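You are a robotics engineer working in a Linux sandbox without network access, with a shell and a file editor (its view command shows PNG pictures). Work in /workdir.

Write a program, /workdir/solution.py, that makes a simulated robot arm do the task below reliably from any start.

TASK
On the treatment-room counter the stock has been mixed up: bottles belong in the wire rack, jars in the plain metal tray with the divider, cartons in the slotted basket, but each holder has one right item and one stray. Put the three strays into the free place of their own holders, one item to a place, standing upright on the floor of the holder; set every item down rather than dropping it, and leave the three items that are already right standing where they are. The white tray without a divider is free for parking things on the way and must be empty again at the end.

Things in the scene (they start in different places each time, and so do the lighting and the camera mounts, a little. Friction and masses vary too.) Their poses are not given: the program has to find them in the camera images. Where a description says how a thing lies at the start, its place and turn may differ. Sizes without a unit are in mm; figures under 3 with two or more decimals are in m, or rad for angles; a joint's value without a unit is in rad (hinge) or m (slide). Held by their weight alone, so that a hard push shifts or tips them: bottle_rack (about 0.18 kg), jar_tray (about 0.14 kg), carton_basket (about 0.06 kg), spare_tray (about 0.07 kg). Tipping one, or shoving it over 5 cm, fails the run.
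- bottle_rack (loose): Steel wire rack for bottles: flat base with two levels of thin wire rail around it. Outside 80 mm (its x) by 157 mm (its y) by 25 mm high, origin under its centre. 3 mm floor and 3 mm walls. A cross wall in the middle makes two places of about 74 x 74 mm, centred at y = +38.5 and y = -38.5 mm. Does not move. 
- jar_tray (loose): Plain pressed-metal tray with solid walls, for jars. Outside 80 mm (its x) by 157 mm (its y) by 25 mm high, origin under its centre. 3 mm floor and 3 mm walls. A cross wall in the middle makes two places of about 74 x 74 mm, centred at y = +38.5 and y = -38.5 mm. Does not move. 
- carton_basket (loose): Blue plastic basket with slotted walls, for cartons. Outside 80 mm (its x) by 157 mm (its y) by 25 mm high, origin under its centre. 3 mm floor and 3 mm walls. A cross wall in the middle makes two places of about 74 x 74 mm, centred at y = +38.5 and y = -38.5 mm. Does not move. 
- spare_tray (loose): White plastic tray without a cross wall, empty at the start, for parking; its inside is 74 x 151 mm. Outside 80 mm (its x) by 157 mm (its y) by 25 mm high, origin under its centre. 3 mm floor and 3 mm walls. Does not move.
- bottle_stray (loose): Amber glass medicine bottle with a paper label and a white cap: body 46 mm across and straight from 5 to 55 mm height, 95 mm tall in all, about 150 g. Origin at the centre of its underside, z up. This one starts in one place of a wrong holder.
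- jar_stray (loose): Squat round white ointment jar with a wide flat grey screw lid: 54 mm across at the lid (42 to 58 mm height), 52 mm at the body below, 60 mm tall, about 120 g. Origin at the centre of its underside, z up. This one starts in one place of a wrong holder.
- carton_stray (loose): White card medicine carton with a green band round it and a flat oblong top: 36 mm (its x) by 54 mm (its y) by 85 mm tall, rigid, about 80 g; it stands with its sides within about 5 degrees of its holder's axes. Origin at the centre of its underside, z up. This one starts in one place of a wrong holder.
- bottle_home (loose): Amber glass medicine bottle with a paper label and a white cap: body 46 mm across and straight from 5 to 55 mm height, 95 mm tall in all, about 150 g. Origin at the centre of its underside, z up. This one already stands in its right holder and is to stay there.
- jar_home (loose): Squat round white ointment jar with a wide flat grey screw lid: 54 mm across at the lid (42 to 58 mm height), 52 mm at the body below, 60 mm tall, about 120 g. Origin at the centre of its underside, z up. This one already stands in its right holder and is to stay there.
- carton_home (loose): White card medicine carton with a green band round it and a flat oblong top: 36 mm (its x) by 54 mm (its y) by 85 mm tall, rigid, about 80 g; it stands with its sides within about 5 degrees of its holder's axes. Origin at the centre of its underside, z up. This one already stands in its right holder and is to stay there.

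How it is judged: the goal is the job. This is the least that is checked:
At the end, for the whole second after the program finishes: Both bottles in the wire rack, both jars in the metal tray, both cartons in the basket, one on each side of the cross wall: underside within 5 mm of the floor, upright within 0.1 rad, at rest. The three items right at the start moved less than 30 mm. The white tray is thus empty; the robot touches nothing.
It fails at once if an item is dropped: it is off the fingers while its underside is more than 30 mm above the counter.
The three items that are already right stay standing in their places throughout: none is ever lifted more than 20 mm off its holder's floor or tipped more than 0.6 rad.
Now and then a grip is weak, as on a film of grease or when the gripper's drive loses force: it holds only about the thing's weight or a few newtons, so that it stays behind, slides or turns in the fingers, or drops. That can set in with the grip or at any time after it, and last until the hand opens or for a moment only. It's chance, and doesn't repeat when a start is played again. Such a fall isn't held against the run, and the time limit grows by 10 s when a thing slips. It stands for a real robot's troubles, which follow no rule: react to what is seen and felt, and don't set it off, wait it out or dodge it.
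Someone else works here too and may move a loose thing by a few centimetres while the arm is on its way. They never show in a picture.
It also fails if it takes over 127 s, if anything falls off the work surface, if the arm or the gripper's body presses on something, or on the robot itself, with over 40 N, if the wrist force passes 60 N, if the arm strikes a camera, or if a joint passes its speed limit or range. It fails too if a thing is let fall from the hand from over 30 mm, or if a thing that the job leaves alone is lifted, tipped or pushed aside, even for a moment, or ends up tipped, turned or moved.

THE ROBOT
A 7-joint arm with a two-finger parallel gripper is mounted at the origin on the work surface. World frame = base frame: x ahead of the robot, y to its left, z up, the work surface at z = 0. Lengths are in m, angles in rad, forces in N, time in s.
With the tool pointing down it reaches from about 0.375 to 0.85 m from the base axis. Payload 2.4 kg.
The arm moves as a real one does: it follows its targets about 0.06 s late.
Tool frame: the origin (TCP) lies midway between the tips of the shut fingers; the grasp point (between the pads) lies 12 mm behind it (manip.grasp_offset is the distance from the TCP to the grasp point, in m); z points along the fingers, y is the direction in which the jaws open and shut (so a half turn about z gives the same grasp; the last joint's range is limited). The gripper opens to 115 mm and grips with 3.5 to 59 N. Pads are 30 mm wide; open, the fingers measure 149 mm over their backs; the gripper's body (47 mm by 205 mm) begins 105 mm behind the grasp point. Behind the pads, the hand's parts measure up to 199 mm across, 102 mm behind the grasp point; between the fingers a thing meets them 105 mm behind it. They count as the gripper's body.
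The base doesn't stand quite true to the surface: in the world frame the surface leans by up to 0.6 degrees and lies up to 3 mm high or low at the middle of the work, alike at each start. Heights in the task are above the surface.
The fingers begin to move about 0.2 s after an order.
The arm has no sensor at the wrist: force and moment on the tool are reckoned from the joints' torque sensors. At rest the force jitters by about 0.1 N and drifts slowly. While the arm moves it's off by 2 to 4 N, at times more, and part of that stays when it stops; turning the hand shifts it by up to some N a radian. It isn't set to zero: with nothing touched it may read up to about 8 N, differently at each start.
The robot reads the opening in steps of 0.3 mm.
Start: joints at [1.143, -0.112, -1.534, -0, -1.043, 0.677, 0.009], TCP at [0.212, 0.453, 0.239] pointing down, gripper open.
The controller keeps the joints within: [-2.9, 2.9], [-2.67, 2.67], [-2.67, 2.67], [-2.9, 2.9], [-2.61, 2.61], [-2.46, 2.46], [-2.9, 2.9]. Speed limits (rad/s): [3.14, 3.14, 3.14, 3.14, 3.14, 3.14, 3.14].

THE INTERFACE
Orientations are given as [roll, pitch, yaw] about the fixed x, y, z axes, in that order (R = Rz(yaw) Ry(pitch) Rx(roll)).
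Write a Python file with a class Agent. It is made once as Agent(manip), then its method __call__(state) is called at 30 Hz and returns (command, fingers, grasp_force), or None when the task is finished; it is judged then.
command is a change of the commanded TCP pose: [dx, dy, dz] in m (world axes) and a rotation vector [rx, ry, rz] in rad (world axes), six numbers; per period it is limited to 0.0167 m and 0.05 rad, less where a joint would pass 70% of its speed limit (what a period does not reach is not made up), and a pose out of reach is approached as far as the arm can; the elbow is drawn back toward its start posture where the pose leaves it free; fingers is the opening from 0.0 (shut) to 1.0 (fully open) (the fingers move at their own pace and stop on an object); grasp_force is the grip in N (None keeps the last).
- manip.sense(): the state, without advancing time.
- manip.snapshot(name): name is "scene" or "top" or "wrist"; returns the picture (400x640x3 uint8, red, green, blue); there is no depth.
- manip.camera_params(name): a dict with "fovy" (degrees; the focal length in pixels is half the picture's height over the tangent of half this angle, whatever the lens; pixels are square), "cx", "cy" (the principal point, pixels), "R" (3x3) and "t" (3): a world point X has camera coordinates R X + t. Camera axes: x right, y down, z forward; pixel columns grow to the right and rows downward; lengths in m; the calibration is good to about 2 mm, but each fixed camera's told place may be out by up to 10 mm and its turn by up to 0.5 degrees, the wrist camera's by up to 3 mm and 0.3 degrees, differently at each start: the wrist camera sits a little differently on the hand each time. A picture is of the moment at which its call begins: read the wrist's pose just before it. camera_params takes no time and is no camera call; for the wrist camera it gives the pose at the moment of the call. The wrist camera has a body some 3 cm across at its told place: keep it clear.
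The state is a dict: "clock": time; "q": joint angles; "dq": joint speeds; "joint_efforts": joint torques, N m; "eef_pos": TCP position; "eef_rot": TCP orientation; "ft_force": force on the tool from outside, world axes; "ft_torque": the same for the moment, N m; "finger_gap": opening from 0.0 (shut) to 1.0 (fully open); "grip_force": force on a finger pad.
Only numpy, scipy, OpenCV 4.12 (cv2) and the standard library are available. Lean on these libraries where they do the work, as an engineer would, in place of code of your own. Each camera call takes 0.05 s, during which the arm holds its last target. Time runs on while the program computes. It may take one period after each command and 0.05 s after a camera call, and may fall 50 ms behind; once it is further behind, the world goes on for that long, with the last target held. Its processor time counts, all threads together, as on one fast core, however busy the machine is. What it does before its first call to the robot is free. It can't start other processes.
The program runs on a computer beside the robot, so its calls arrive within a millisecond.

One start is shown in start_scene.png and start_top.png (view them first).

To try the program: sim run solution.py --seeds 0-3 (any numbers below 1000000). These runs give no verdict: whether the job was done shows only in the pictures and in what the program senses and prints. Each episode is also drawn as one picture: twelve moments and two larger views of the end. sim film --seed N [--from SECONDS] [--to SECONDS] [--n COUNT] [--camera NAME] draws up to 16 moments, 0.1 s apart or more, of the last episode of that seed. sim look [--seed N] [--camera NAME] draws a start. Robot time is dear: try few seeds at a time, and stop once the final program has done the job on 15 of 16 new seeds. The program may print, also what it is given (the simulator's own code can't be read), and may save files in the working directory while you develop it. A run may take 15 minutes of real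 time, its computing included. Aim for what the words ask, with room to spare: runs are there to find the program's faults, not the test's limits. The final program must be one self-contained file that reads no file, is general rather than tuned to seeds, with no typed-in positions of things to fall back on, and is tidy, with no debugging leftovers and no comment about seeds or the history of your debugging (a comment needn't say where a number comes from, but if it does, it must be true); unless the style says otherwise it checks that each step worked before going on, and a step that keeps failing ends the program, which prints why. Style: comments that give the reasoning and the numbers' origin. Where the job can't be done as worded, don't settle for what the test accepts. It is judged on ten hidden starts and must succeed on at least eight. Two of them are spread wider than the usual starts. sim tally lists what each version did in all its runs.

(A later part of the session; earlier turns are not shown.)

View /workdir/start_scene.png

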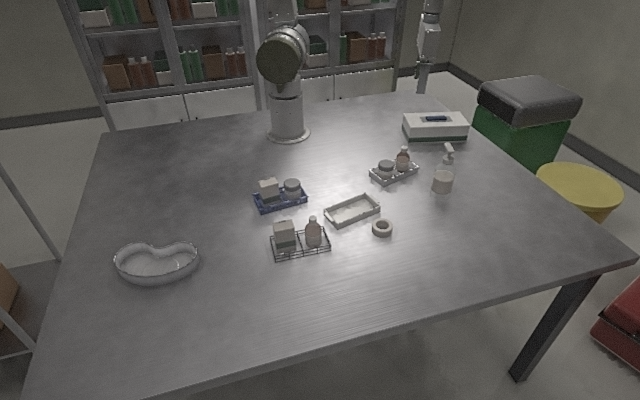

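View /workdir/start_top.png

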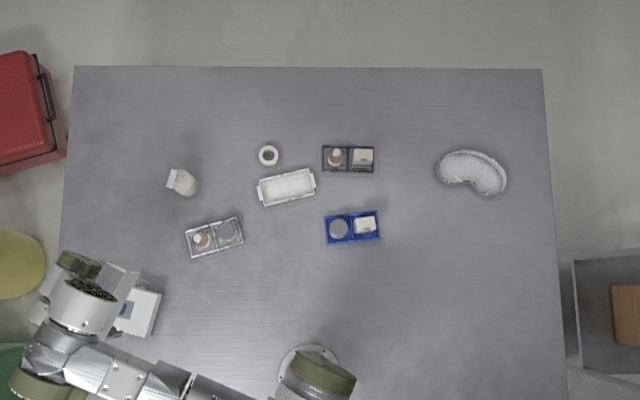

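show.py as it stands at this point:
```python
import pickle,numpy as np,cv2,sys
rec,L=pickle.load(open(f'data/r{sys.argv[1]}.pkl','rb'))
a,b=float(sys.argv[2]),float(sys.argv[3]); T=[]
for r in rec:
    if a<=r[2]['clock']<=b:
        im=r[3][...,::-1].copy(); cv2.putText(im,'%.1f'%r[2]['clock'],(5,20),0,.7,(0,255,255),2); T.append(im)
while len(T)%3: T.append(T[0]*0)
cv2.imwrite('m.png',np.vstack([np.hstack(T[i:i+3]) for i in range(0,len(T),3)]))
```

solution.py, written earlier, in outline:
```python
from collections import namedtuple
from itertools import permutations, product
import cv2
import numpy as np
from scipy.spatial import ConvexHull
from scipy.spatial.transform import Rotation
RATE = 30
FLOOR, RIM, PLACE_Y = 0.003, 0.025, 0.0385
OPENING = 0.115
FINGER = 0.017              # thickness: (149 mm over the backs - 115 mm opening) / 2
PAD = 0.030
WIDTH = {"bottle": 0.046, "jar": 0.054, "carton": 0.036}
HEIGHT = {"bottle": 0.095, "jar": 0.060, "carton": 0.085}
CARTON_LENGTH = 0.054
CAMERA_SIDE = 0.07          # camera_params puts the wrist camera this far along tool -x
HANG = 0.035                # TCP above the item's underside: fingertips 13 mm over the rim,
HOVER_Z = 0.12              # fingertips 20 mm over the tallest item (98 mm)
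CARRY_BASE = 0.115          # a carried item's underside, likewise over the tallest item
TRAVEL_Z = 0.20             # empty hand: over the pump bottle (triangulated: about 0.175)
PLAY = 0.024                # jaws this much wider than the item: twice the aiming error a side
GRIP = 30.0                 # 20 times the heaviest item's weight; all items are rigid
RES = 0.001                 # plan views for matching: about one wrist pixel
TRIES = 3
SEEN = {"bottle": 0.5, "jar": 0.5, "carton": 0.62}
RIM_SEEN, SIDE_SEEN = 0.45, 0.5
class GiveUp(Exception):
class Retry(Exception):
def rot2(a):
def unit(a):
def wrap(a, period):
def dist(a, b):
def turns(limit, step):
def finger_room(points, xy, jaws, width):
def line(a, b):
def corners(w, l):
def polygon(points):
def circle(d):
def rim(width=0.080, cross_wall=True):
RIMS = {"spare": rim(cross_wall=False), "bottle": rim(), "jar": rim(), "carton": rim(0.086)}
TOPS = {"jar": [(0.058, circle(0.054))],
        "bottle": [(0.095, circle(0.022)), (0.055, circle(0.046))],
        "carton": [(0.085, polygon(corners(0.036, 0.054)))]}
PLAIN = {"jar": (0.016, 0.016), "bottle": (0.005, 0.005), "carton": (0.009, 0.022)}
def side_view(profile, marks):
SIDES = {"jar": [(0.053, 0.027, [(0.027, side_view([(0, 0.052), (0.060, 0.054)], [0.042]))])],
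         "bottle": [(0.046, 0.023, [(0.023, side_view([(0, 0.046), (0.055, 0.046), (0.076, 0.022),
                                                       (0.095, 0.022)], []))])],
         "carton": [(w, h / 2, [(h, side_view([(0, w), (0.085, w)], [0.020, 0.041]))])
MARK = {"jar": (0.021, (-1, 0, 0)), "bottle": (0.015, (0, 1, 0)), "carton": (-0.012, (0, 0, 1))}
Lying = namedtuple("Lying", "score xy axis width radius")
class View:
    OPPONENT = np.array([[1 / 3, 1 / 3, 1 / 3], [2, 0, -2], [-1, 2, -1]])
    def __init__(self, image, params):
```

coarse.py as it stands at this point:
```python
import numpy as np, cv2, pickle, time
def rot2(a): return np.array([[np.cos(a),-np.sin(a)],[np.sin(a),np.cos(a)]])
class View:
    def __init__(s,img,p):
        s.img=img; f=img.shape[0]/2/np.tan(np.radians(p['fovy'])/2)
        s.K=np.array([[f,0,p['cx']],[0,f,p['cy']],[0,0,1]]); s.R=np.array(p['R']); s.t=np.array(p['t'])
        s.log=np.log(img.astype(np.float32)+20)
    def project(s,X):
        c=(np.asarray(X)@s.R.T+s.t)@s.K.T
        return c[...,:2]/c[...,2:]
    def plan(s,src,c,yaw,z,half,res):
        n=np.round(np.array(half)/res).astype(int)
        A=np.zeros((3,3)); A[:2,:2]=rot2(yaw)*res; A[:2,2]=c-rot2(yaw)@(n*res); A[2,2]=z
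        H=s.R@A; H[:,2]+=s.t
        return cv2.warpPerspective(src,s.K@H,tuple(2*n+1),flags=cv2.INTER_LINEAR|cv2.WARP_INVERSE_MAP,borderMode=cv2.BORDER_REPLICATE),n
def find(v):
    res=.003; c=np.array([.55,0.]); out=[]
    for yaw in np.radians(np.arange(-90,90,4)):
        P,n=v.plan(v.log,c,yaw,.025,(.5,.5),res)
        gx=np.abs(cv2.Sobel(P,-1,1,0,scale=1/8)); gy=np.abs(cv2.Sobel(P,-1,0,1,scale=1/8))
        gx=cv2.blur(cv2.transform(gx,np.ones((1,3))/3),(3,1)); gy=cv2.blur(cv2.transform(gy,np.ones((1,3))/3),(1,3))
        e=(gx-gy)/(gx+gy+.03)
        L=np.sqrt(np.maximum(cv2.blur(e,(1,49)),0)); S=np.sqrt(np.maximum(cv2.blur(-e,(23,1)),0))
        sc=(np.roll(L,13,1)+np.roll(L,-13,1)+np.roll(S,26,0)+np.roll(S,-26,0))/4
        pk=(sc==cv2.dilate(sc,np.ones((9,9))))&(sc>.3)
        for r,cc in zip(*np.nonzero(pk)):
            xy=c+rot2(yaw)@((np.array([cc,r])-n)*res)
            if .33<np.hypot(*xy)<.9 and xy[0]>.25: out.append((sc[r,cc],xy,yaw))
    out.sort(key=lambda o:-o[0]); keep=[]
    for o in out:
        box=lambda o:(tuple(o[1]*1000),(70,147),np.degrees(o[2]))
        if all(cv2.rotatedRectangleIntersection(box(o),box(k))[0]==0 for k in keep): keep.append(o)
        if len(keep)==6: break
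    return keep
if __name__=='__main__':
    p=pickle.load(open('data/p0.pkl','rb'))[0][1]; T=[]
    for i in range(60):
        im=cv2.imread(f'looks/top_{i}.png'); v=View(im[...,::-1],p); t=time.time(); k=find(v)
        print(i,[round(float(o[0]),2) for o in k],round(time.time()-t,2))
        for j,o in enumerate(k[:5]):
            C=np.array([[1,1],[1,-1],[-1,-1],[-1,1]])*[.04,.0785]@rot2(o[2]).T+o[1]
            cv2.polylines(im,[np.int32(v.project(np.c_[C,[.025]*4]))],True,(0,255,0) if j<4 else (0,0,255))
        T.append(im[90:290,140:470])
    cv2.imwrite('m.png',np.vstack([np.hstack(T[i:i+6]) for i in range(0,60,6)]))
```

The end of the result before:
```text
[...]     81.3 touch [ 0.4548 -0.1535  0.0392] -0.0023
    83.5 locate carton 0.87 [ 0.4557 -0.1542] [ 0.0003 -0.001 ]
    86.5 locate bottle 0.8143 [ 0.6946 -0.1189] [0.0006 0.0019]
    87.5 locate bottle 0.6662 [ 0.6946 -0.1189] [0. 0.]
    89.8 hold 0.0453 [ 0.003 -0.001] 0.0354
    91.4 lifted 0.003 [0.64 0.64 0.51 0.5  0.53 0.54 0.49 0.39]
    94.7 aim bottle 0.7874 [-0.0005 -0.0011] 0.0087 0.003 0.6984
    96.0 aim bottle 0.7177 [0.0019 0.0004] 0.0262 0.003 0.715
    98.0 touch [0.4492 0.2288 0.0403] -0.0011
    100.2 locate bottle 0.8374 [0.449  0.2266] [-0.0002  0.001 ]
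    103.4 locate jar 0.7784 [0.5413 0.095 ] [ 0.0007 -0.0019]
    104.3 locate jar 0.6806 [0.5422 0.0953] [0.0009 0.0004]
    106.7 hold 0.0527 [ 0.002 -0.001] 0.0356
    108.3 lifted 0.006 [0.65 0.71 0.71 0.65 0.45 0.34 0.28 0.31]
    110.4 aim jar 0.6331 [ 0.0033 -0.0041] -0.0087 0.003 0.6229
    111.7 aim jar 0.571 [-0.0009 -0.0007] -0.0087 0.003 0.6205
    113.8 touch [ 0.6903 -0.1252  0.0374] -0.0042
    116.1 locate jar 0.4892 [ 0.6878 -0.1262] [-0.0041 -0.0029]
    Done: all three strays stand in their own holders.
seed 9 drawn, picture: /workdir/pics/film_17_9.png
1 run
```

```bash
cd /workdir; python3 show.py 41224 19 55; python3 - <<'E'
import pickle,numpy as np
np.set_printoptions(precision=3,suppress=True,linewidth=200)
rec,L=pickle.load(open('data/r41224.pkl','rb'))
M=L[(L[:,0]>42)&(L[:,0]<54)][::12]; print(np.c_[M[:,:4],(M[:,1:4]-M[:,4:7])*1000,M[:,9],M[:,12:19]])
E
```

View /workdir/m.png

View /workdir/pics/film_17_9.png

```text
[[ 42.025   0.183  -0.421   0.198 -14.723  -5.679  -1.632  -2.291  -1.15   -0.217  -1.699  -0.002  -1.07    0.591   1.595]
 [ 42.425   0.242  -0.396   0.199  -2.407   0.001  -0.997  -1.829  -1.015  -0.203  -1.687   0.001  -1.066   0.595   1.722]
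 [ 43.083   0.244  -0.397   0.199   6.948   1.88    7.789  -2.444  -0.997  -0.2    -1.685  -0.013  -1.062   0.595   1.744]
 [ 43.483   0.204  -0.417   0.146  16.128   4.186  13.698  -2.6    -0.725  -0.065  -1.748  -0.366  -1.037   0.593   2.023]
 [ 43.883   0.179  -0.427   0.12    0.663  -1.416   0.937  -1.589  -0.629   0.053  -1.775  -0.514  -1.026   0.618   2.16 ]
 [ 44.283   0.176  -0.425   0.103  -2.261   0.349   6.934  -3.45   -0.629   0.071  -1.795  -0.515  -1.014   0.603   2.178]
 [ 44.683   0.178  -0.425   0.075  -0.356  -0.155   6.302  -2.517  -0.629   0.11   -1.814  -0.515  -0.988   0.576   2.205]
 [ 45.083   0.179  -0.425   0.048   0.714   0.53    4.931  -1.197  -0.629   0.149  -1.831  -0.516  -0.963   0.552   2.232]
 [ 45.483   0.179  -0.426   0.038   0.798  -0.492   3.628  -0.154  -0.633   0.164  -1.836  -0.516  -0.953   0.542   2.243]
 [ 45.883   0.178  -0.425   0.025  -0.328  -0.215   3.053  -0.417  -0.633   0.185  -1.842  -0.518  -0.941   0.532   2.255]
 [ 46.283   0.178  -0.425   0.013  -0.123  -0.157   1.083  -0.366  -0.633   0.205  -1.847  -0.52   -0.93    0.521   2.267]
 [ 46.683   0.178  -0.425   0.012  -0.133  -0.261  -0.03   -0.893  -0.634   0.207  -1.847  -0.52   -0.929   0.52    2.267]
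 [ 47.083   0.176  -0.425   0.013  -1.586   0.708  -4.37   -3.034  -0.634   0.205  -1.848  -0.52   -0.933   0.52    2.265]
 [ 47.483   0.177  -0.426   0.025  -0.473  -1.201   0.33   -2.069  -0.634   0.187  -1.84   -0.52   -0.944   0.528   2.256]
 [ 47.883   0.181  -0.427   0.059   2.914  -1.808  -0.858  -1.911  -0.629   0.135  -1.82   -0.516  -0.977   0.554   2.225]
 [ 48.283   0.178  -0.423   0.062   0.597   2.191   2.012  -2.851  -0.783  -0.01   -1.865  -0.365  -0.981   0.473   2.025]
 [ 48.683   0.177  -0.423   0.06   -0.978   1.768   0.187  -3.227  -1.283  -0.117  -1.89    0.114  -0.975   0.408   1.433]
 [ 49.083   0.177  -0.427   0.059  -1.174  -1.48   -1.271  -2.586  -1.714   0.141  -1.784   0.518  -0.983   0.586   0.932]
 [ 49.533   0.179  -0.426   0.059   1.317  -0.379   1.178  -2.658  -1.878   0.427  -1.656   0.683  -0.996   0.757   0.74 ]
 [ 49.933   0.179  -0.425   0.048   0.88    0.065   3.065  -3.145  -1.88    0.45   -1.656   0.683  -0.987   0.753   0.724]
 [ 50.333   0.178  -0.426   0.035   0.339  -0.34    2.273  -2.939  -1.88    0.474  -1.656   0.682  -0.977   0.744   0.711]
 [ 50.733   0.178  -0.425   0.029   0.125  -0.141   1.545   3.828  -1.88    0.488  -1.652   0.681  -0.972   0.742   0.702]
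 [ 51.133   0.176  -0.426   0.026  -1.504  -1.012  -2.111  -2.522  -1.881   0.489  -1.653   0.678  -0.971   0.737   0.702]
 [ 51.533   0.177  -0.426   0.033  -1.058  -0.329  -2.996  -2.971  -1.881   0.477  -1.653   0.678  -0.981   0.738   0.709]
 [ 51.933   0.179  -0.424   0.042   0.634   0.768  -7.772  -3.672  -1.88    0.463  -1.653   0.68   -0.99    0.743   0.717]
 [ 52.333   0.18   -0.425   0.128   1.819   0.406 -26.081  -2.492  -1.885   0.321  -1.636   0.698  -1.069   0.79    0.811]
 [ 52.733   0.177  -0.426   0.197  -0.846  -0.583  -2.774  -2.499  -1.9     0.231  -1.595   0.723  -1.124   0.84    0.897]
 [ 53.133   0.175  -0.425   0.199  -3.142   0.047  -0.815  -4.068  -1.85    0.137  -1.612   0.657  -1.125   0.792   0.959]
 [ 53.533   0.178  -0.423   0.202   0.296   1.756   2.231  -2.751  -1.499  -0.15   -1.667   0.317  -1.105   0.624   1.275]
 [ 53.933   0.179  -0.424   0.199   0.799   1.093  -0.698  -2.408  -1.17   -0.209  -1.688   0.007  -1.09    0.573   1.569]]
```

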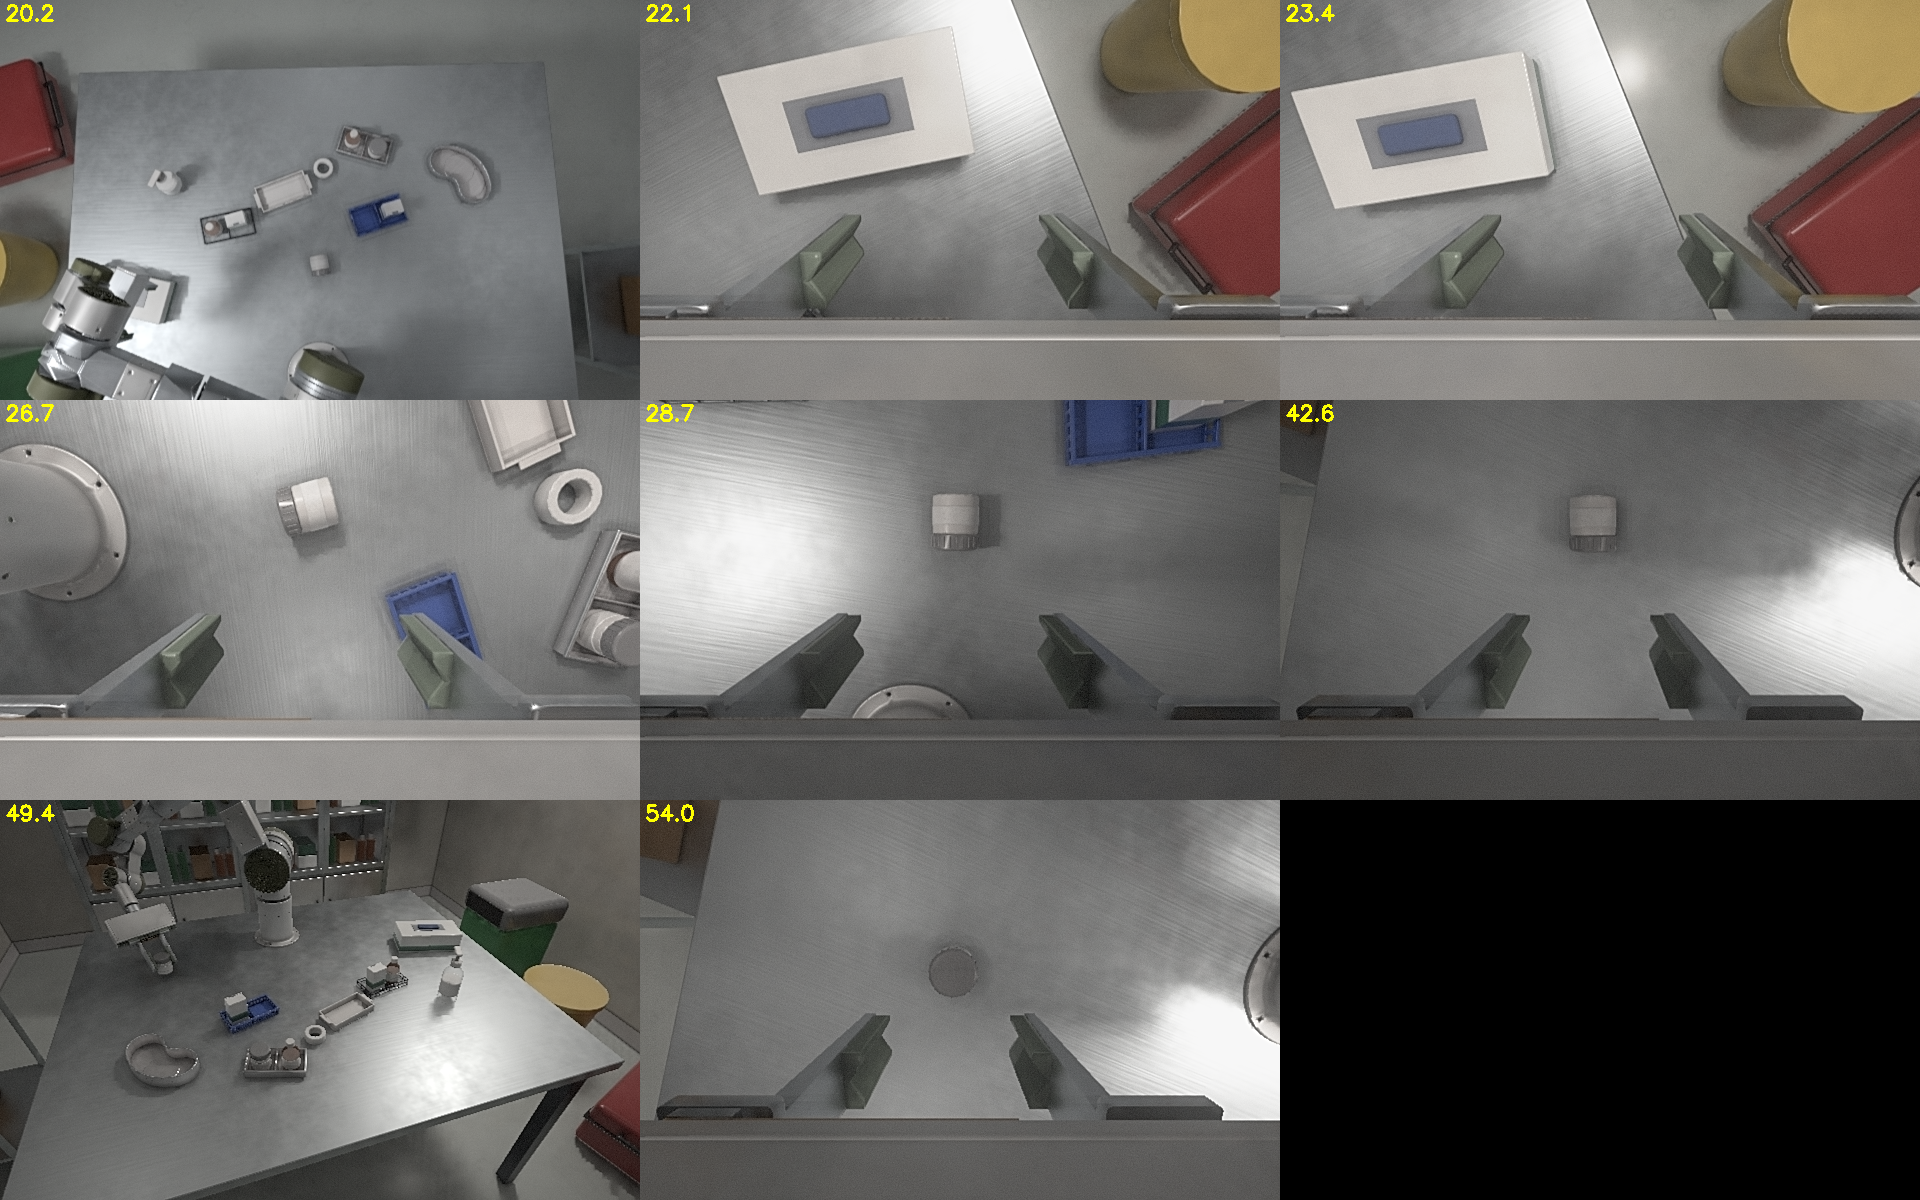

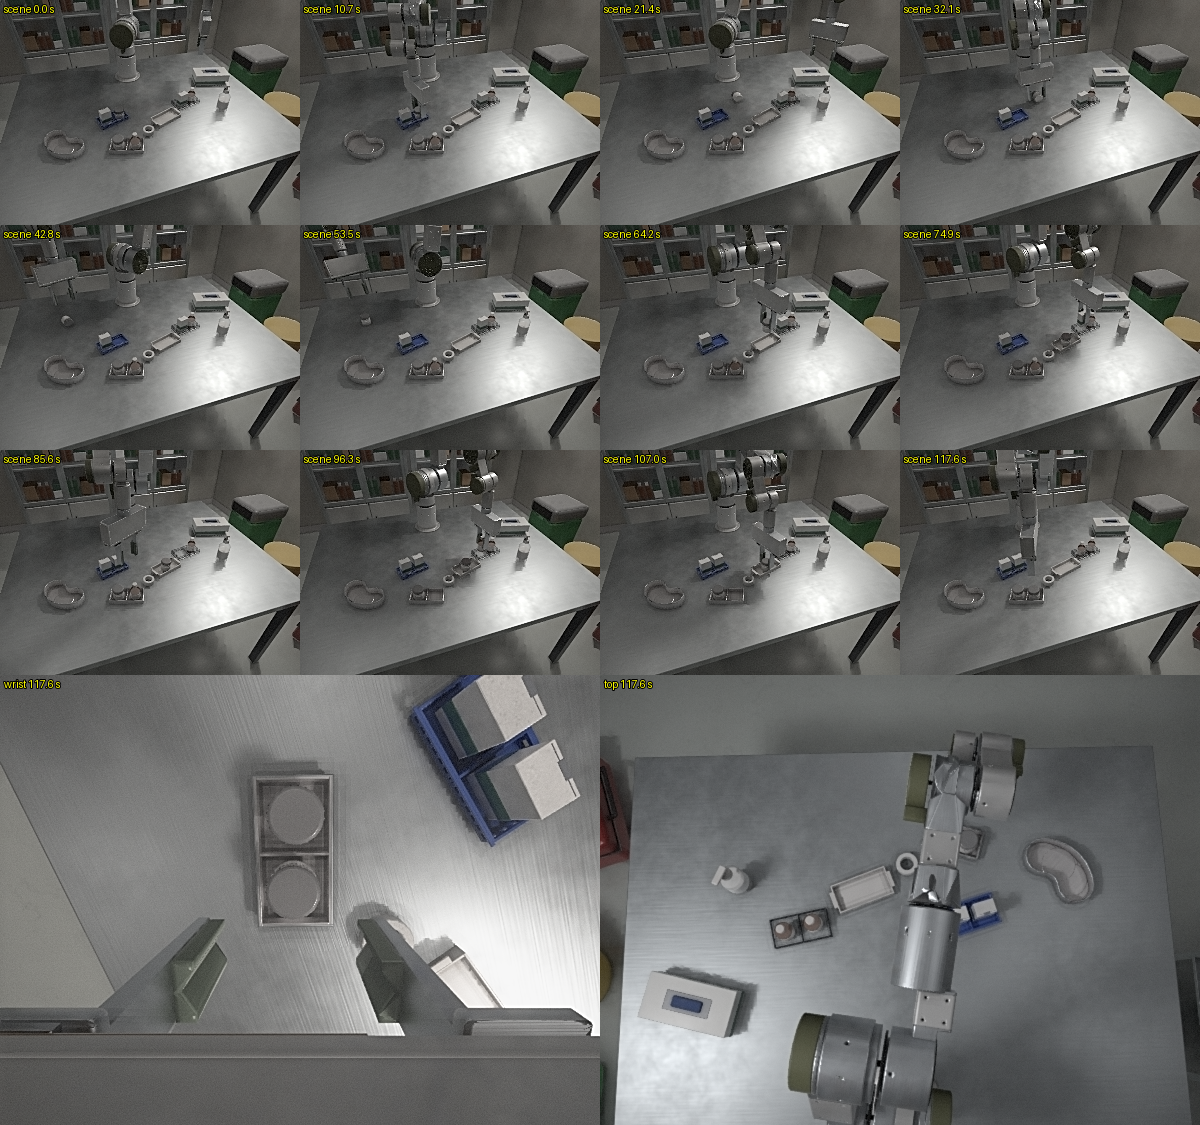

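```bash
cd /workdir; cat > t.py <<'E'
import pickle,numpy as np,cv2
from solution import *
np.set_printoptions(precision=3,suppress=True,linewidth=200)
p=pickle.load(open('data/p0.pkl','rb'))[0][1]; out=[]; nn=[]; ang=[]
for i in range(60):
    v=View(cv2.imread(f'looks/top_{i}.png')[...,::-1],p); H=[Holder(*r) for r in v.rims()[:4]]; C=Counter(v)
    r,c=np.nonzero(C.clearance==0); P=C.MIDDLE-C.HALF+np.c_[c,r]*C.CELL
    keep=(P[:,1]>.25)&(P[:,1]<.6)&(P[:,0]>.4)&(P[:,0]<.85)
    for h in H: keep&=~np.all(np.abs(h.local(P))<[.065,.11],1)
    P=P[keep]; d=9
    if not len(P): continue
    for h in H:
        for s in (1,-1):
            l=np.abs(h.local(P)-[0,s*PLACE_Y]); d=min(d,np.sort(np.linalg.norm(np.maximum(l-[.1025,.0235],0),axis=1))[:5][-1])
    out.append((round(d*1000),i))
    nn.append(min(dist(a.world([0,s*PLACE_Y]),b.world([0,t*PLACE_Y])) for a in H for b in H if a is not b for s in (1,-1) for t in (1,-1)))
    ang+= [abs(np.arctan2(h.xy[1],h.xy[0])-h.yaw) for h in H]
print(sorted(out)[:15]); print(np.sort(nn)[:10]); print(np.sort(ang)[-8:])
E
python3 t.py | sed 's/np.float64//g'
```

```text
[(0, 2), (0, 5), (0, 7), (0, 23), (0, 39), (0, 59), (2, 21), (6, 18), (27, 24), (28, 51), (40, 9), (41, 48), (48, 20), (49, 0), (50, 30)]
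[0.112 0.114 0.115 0.116 0.116 0.117 0.118 0.118 0.12  0.121]
[0.804 0.817 0.833 0.838 0.853 0.88  0.968 1.043]
```

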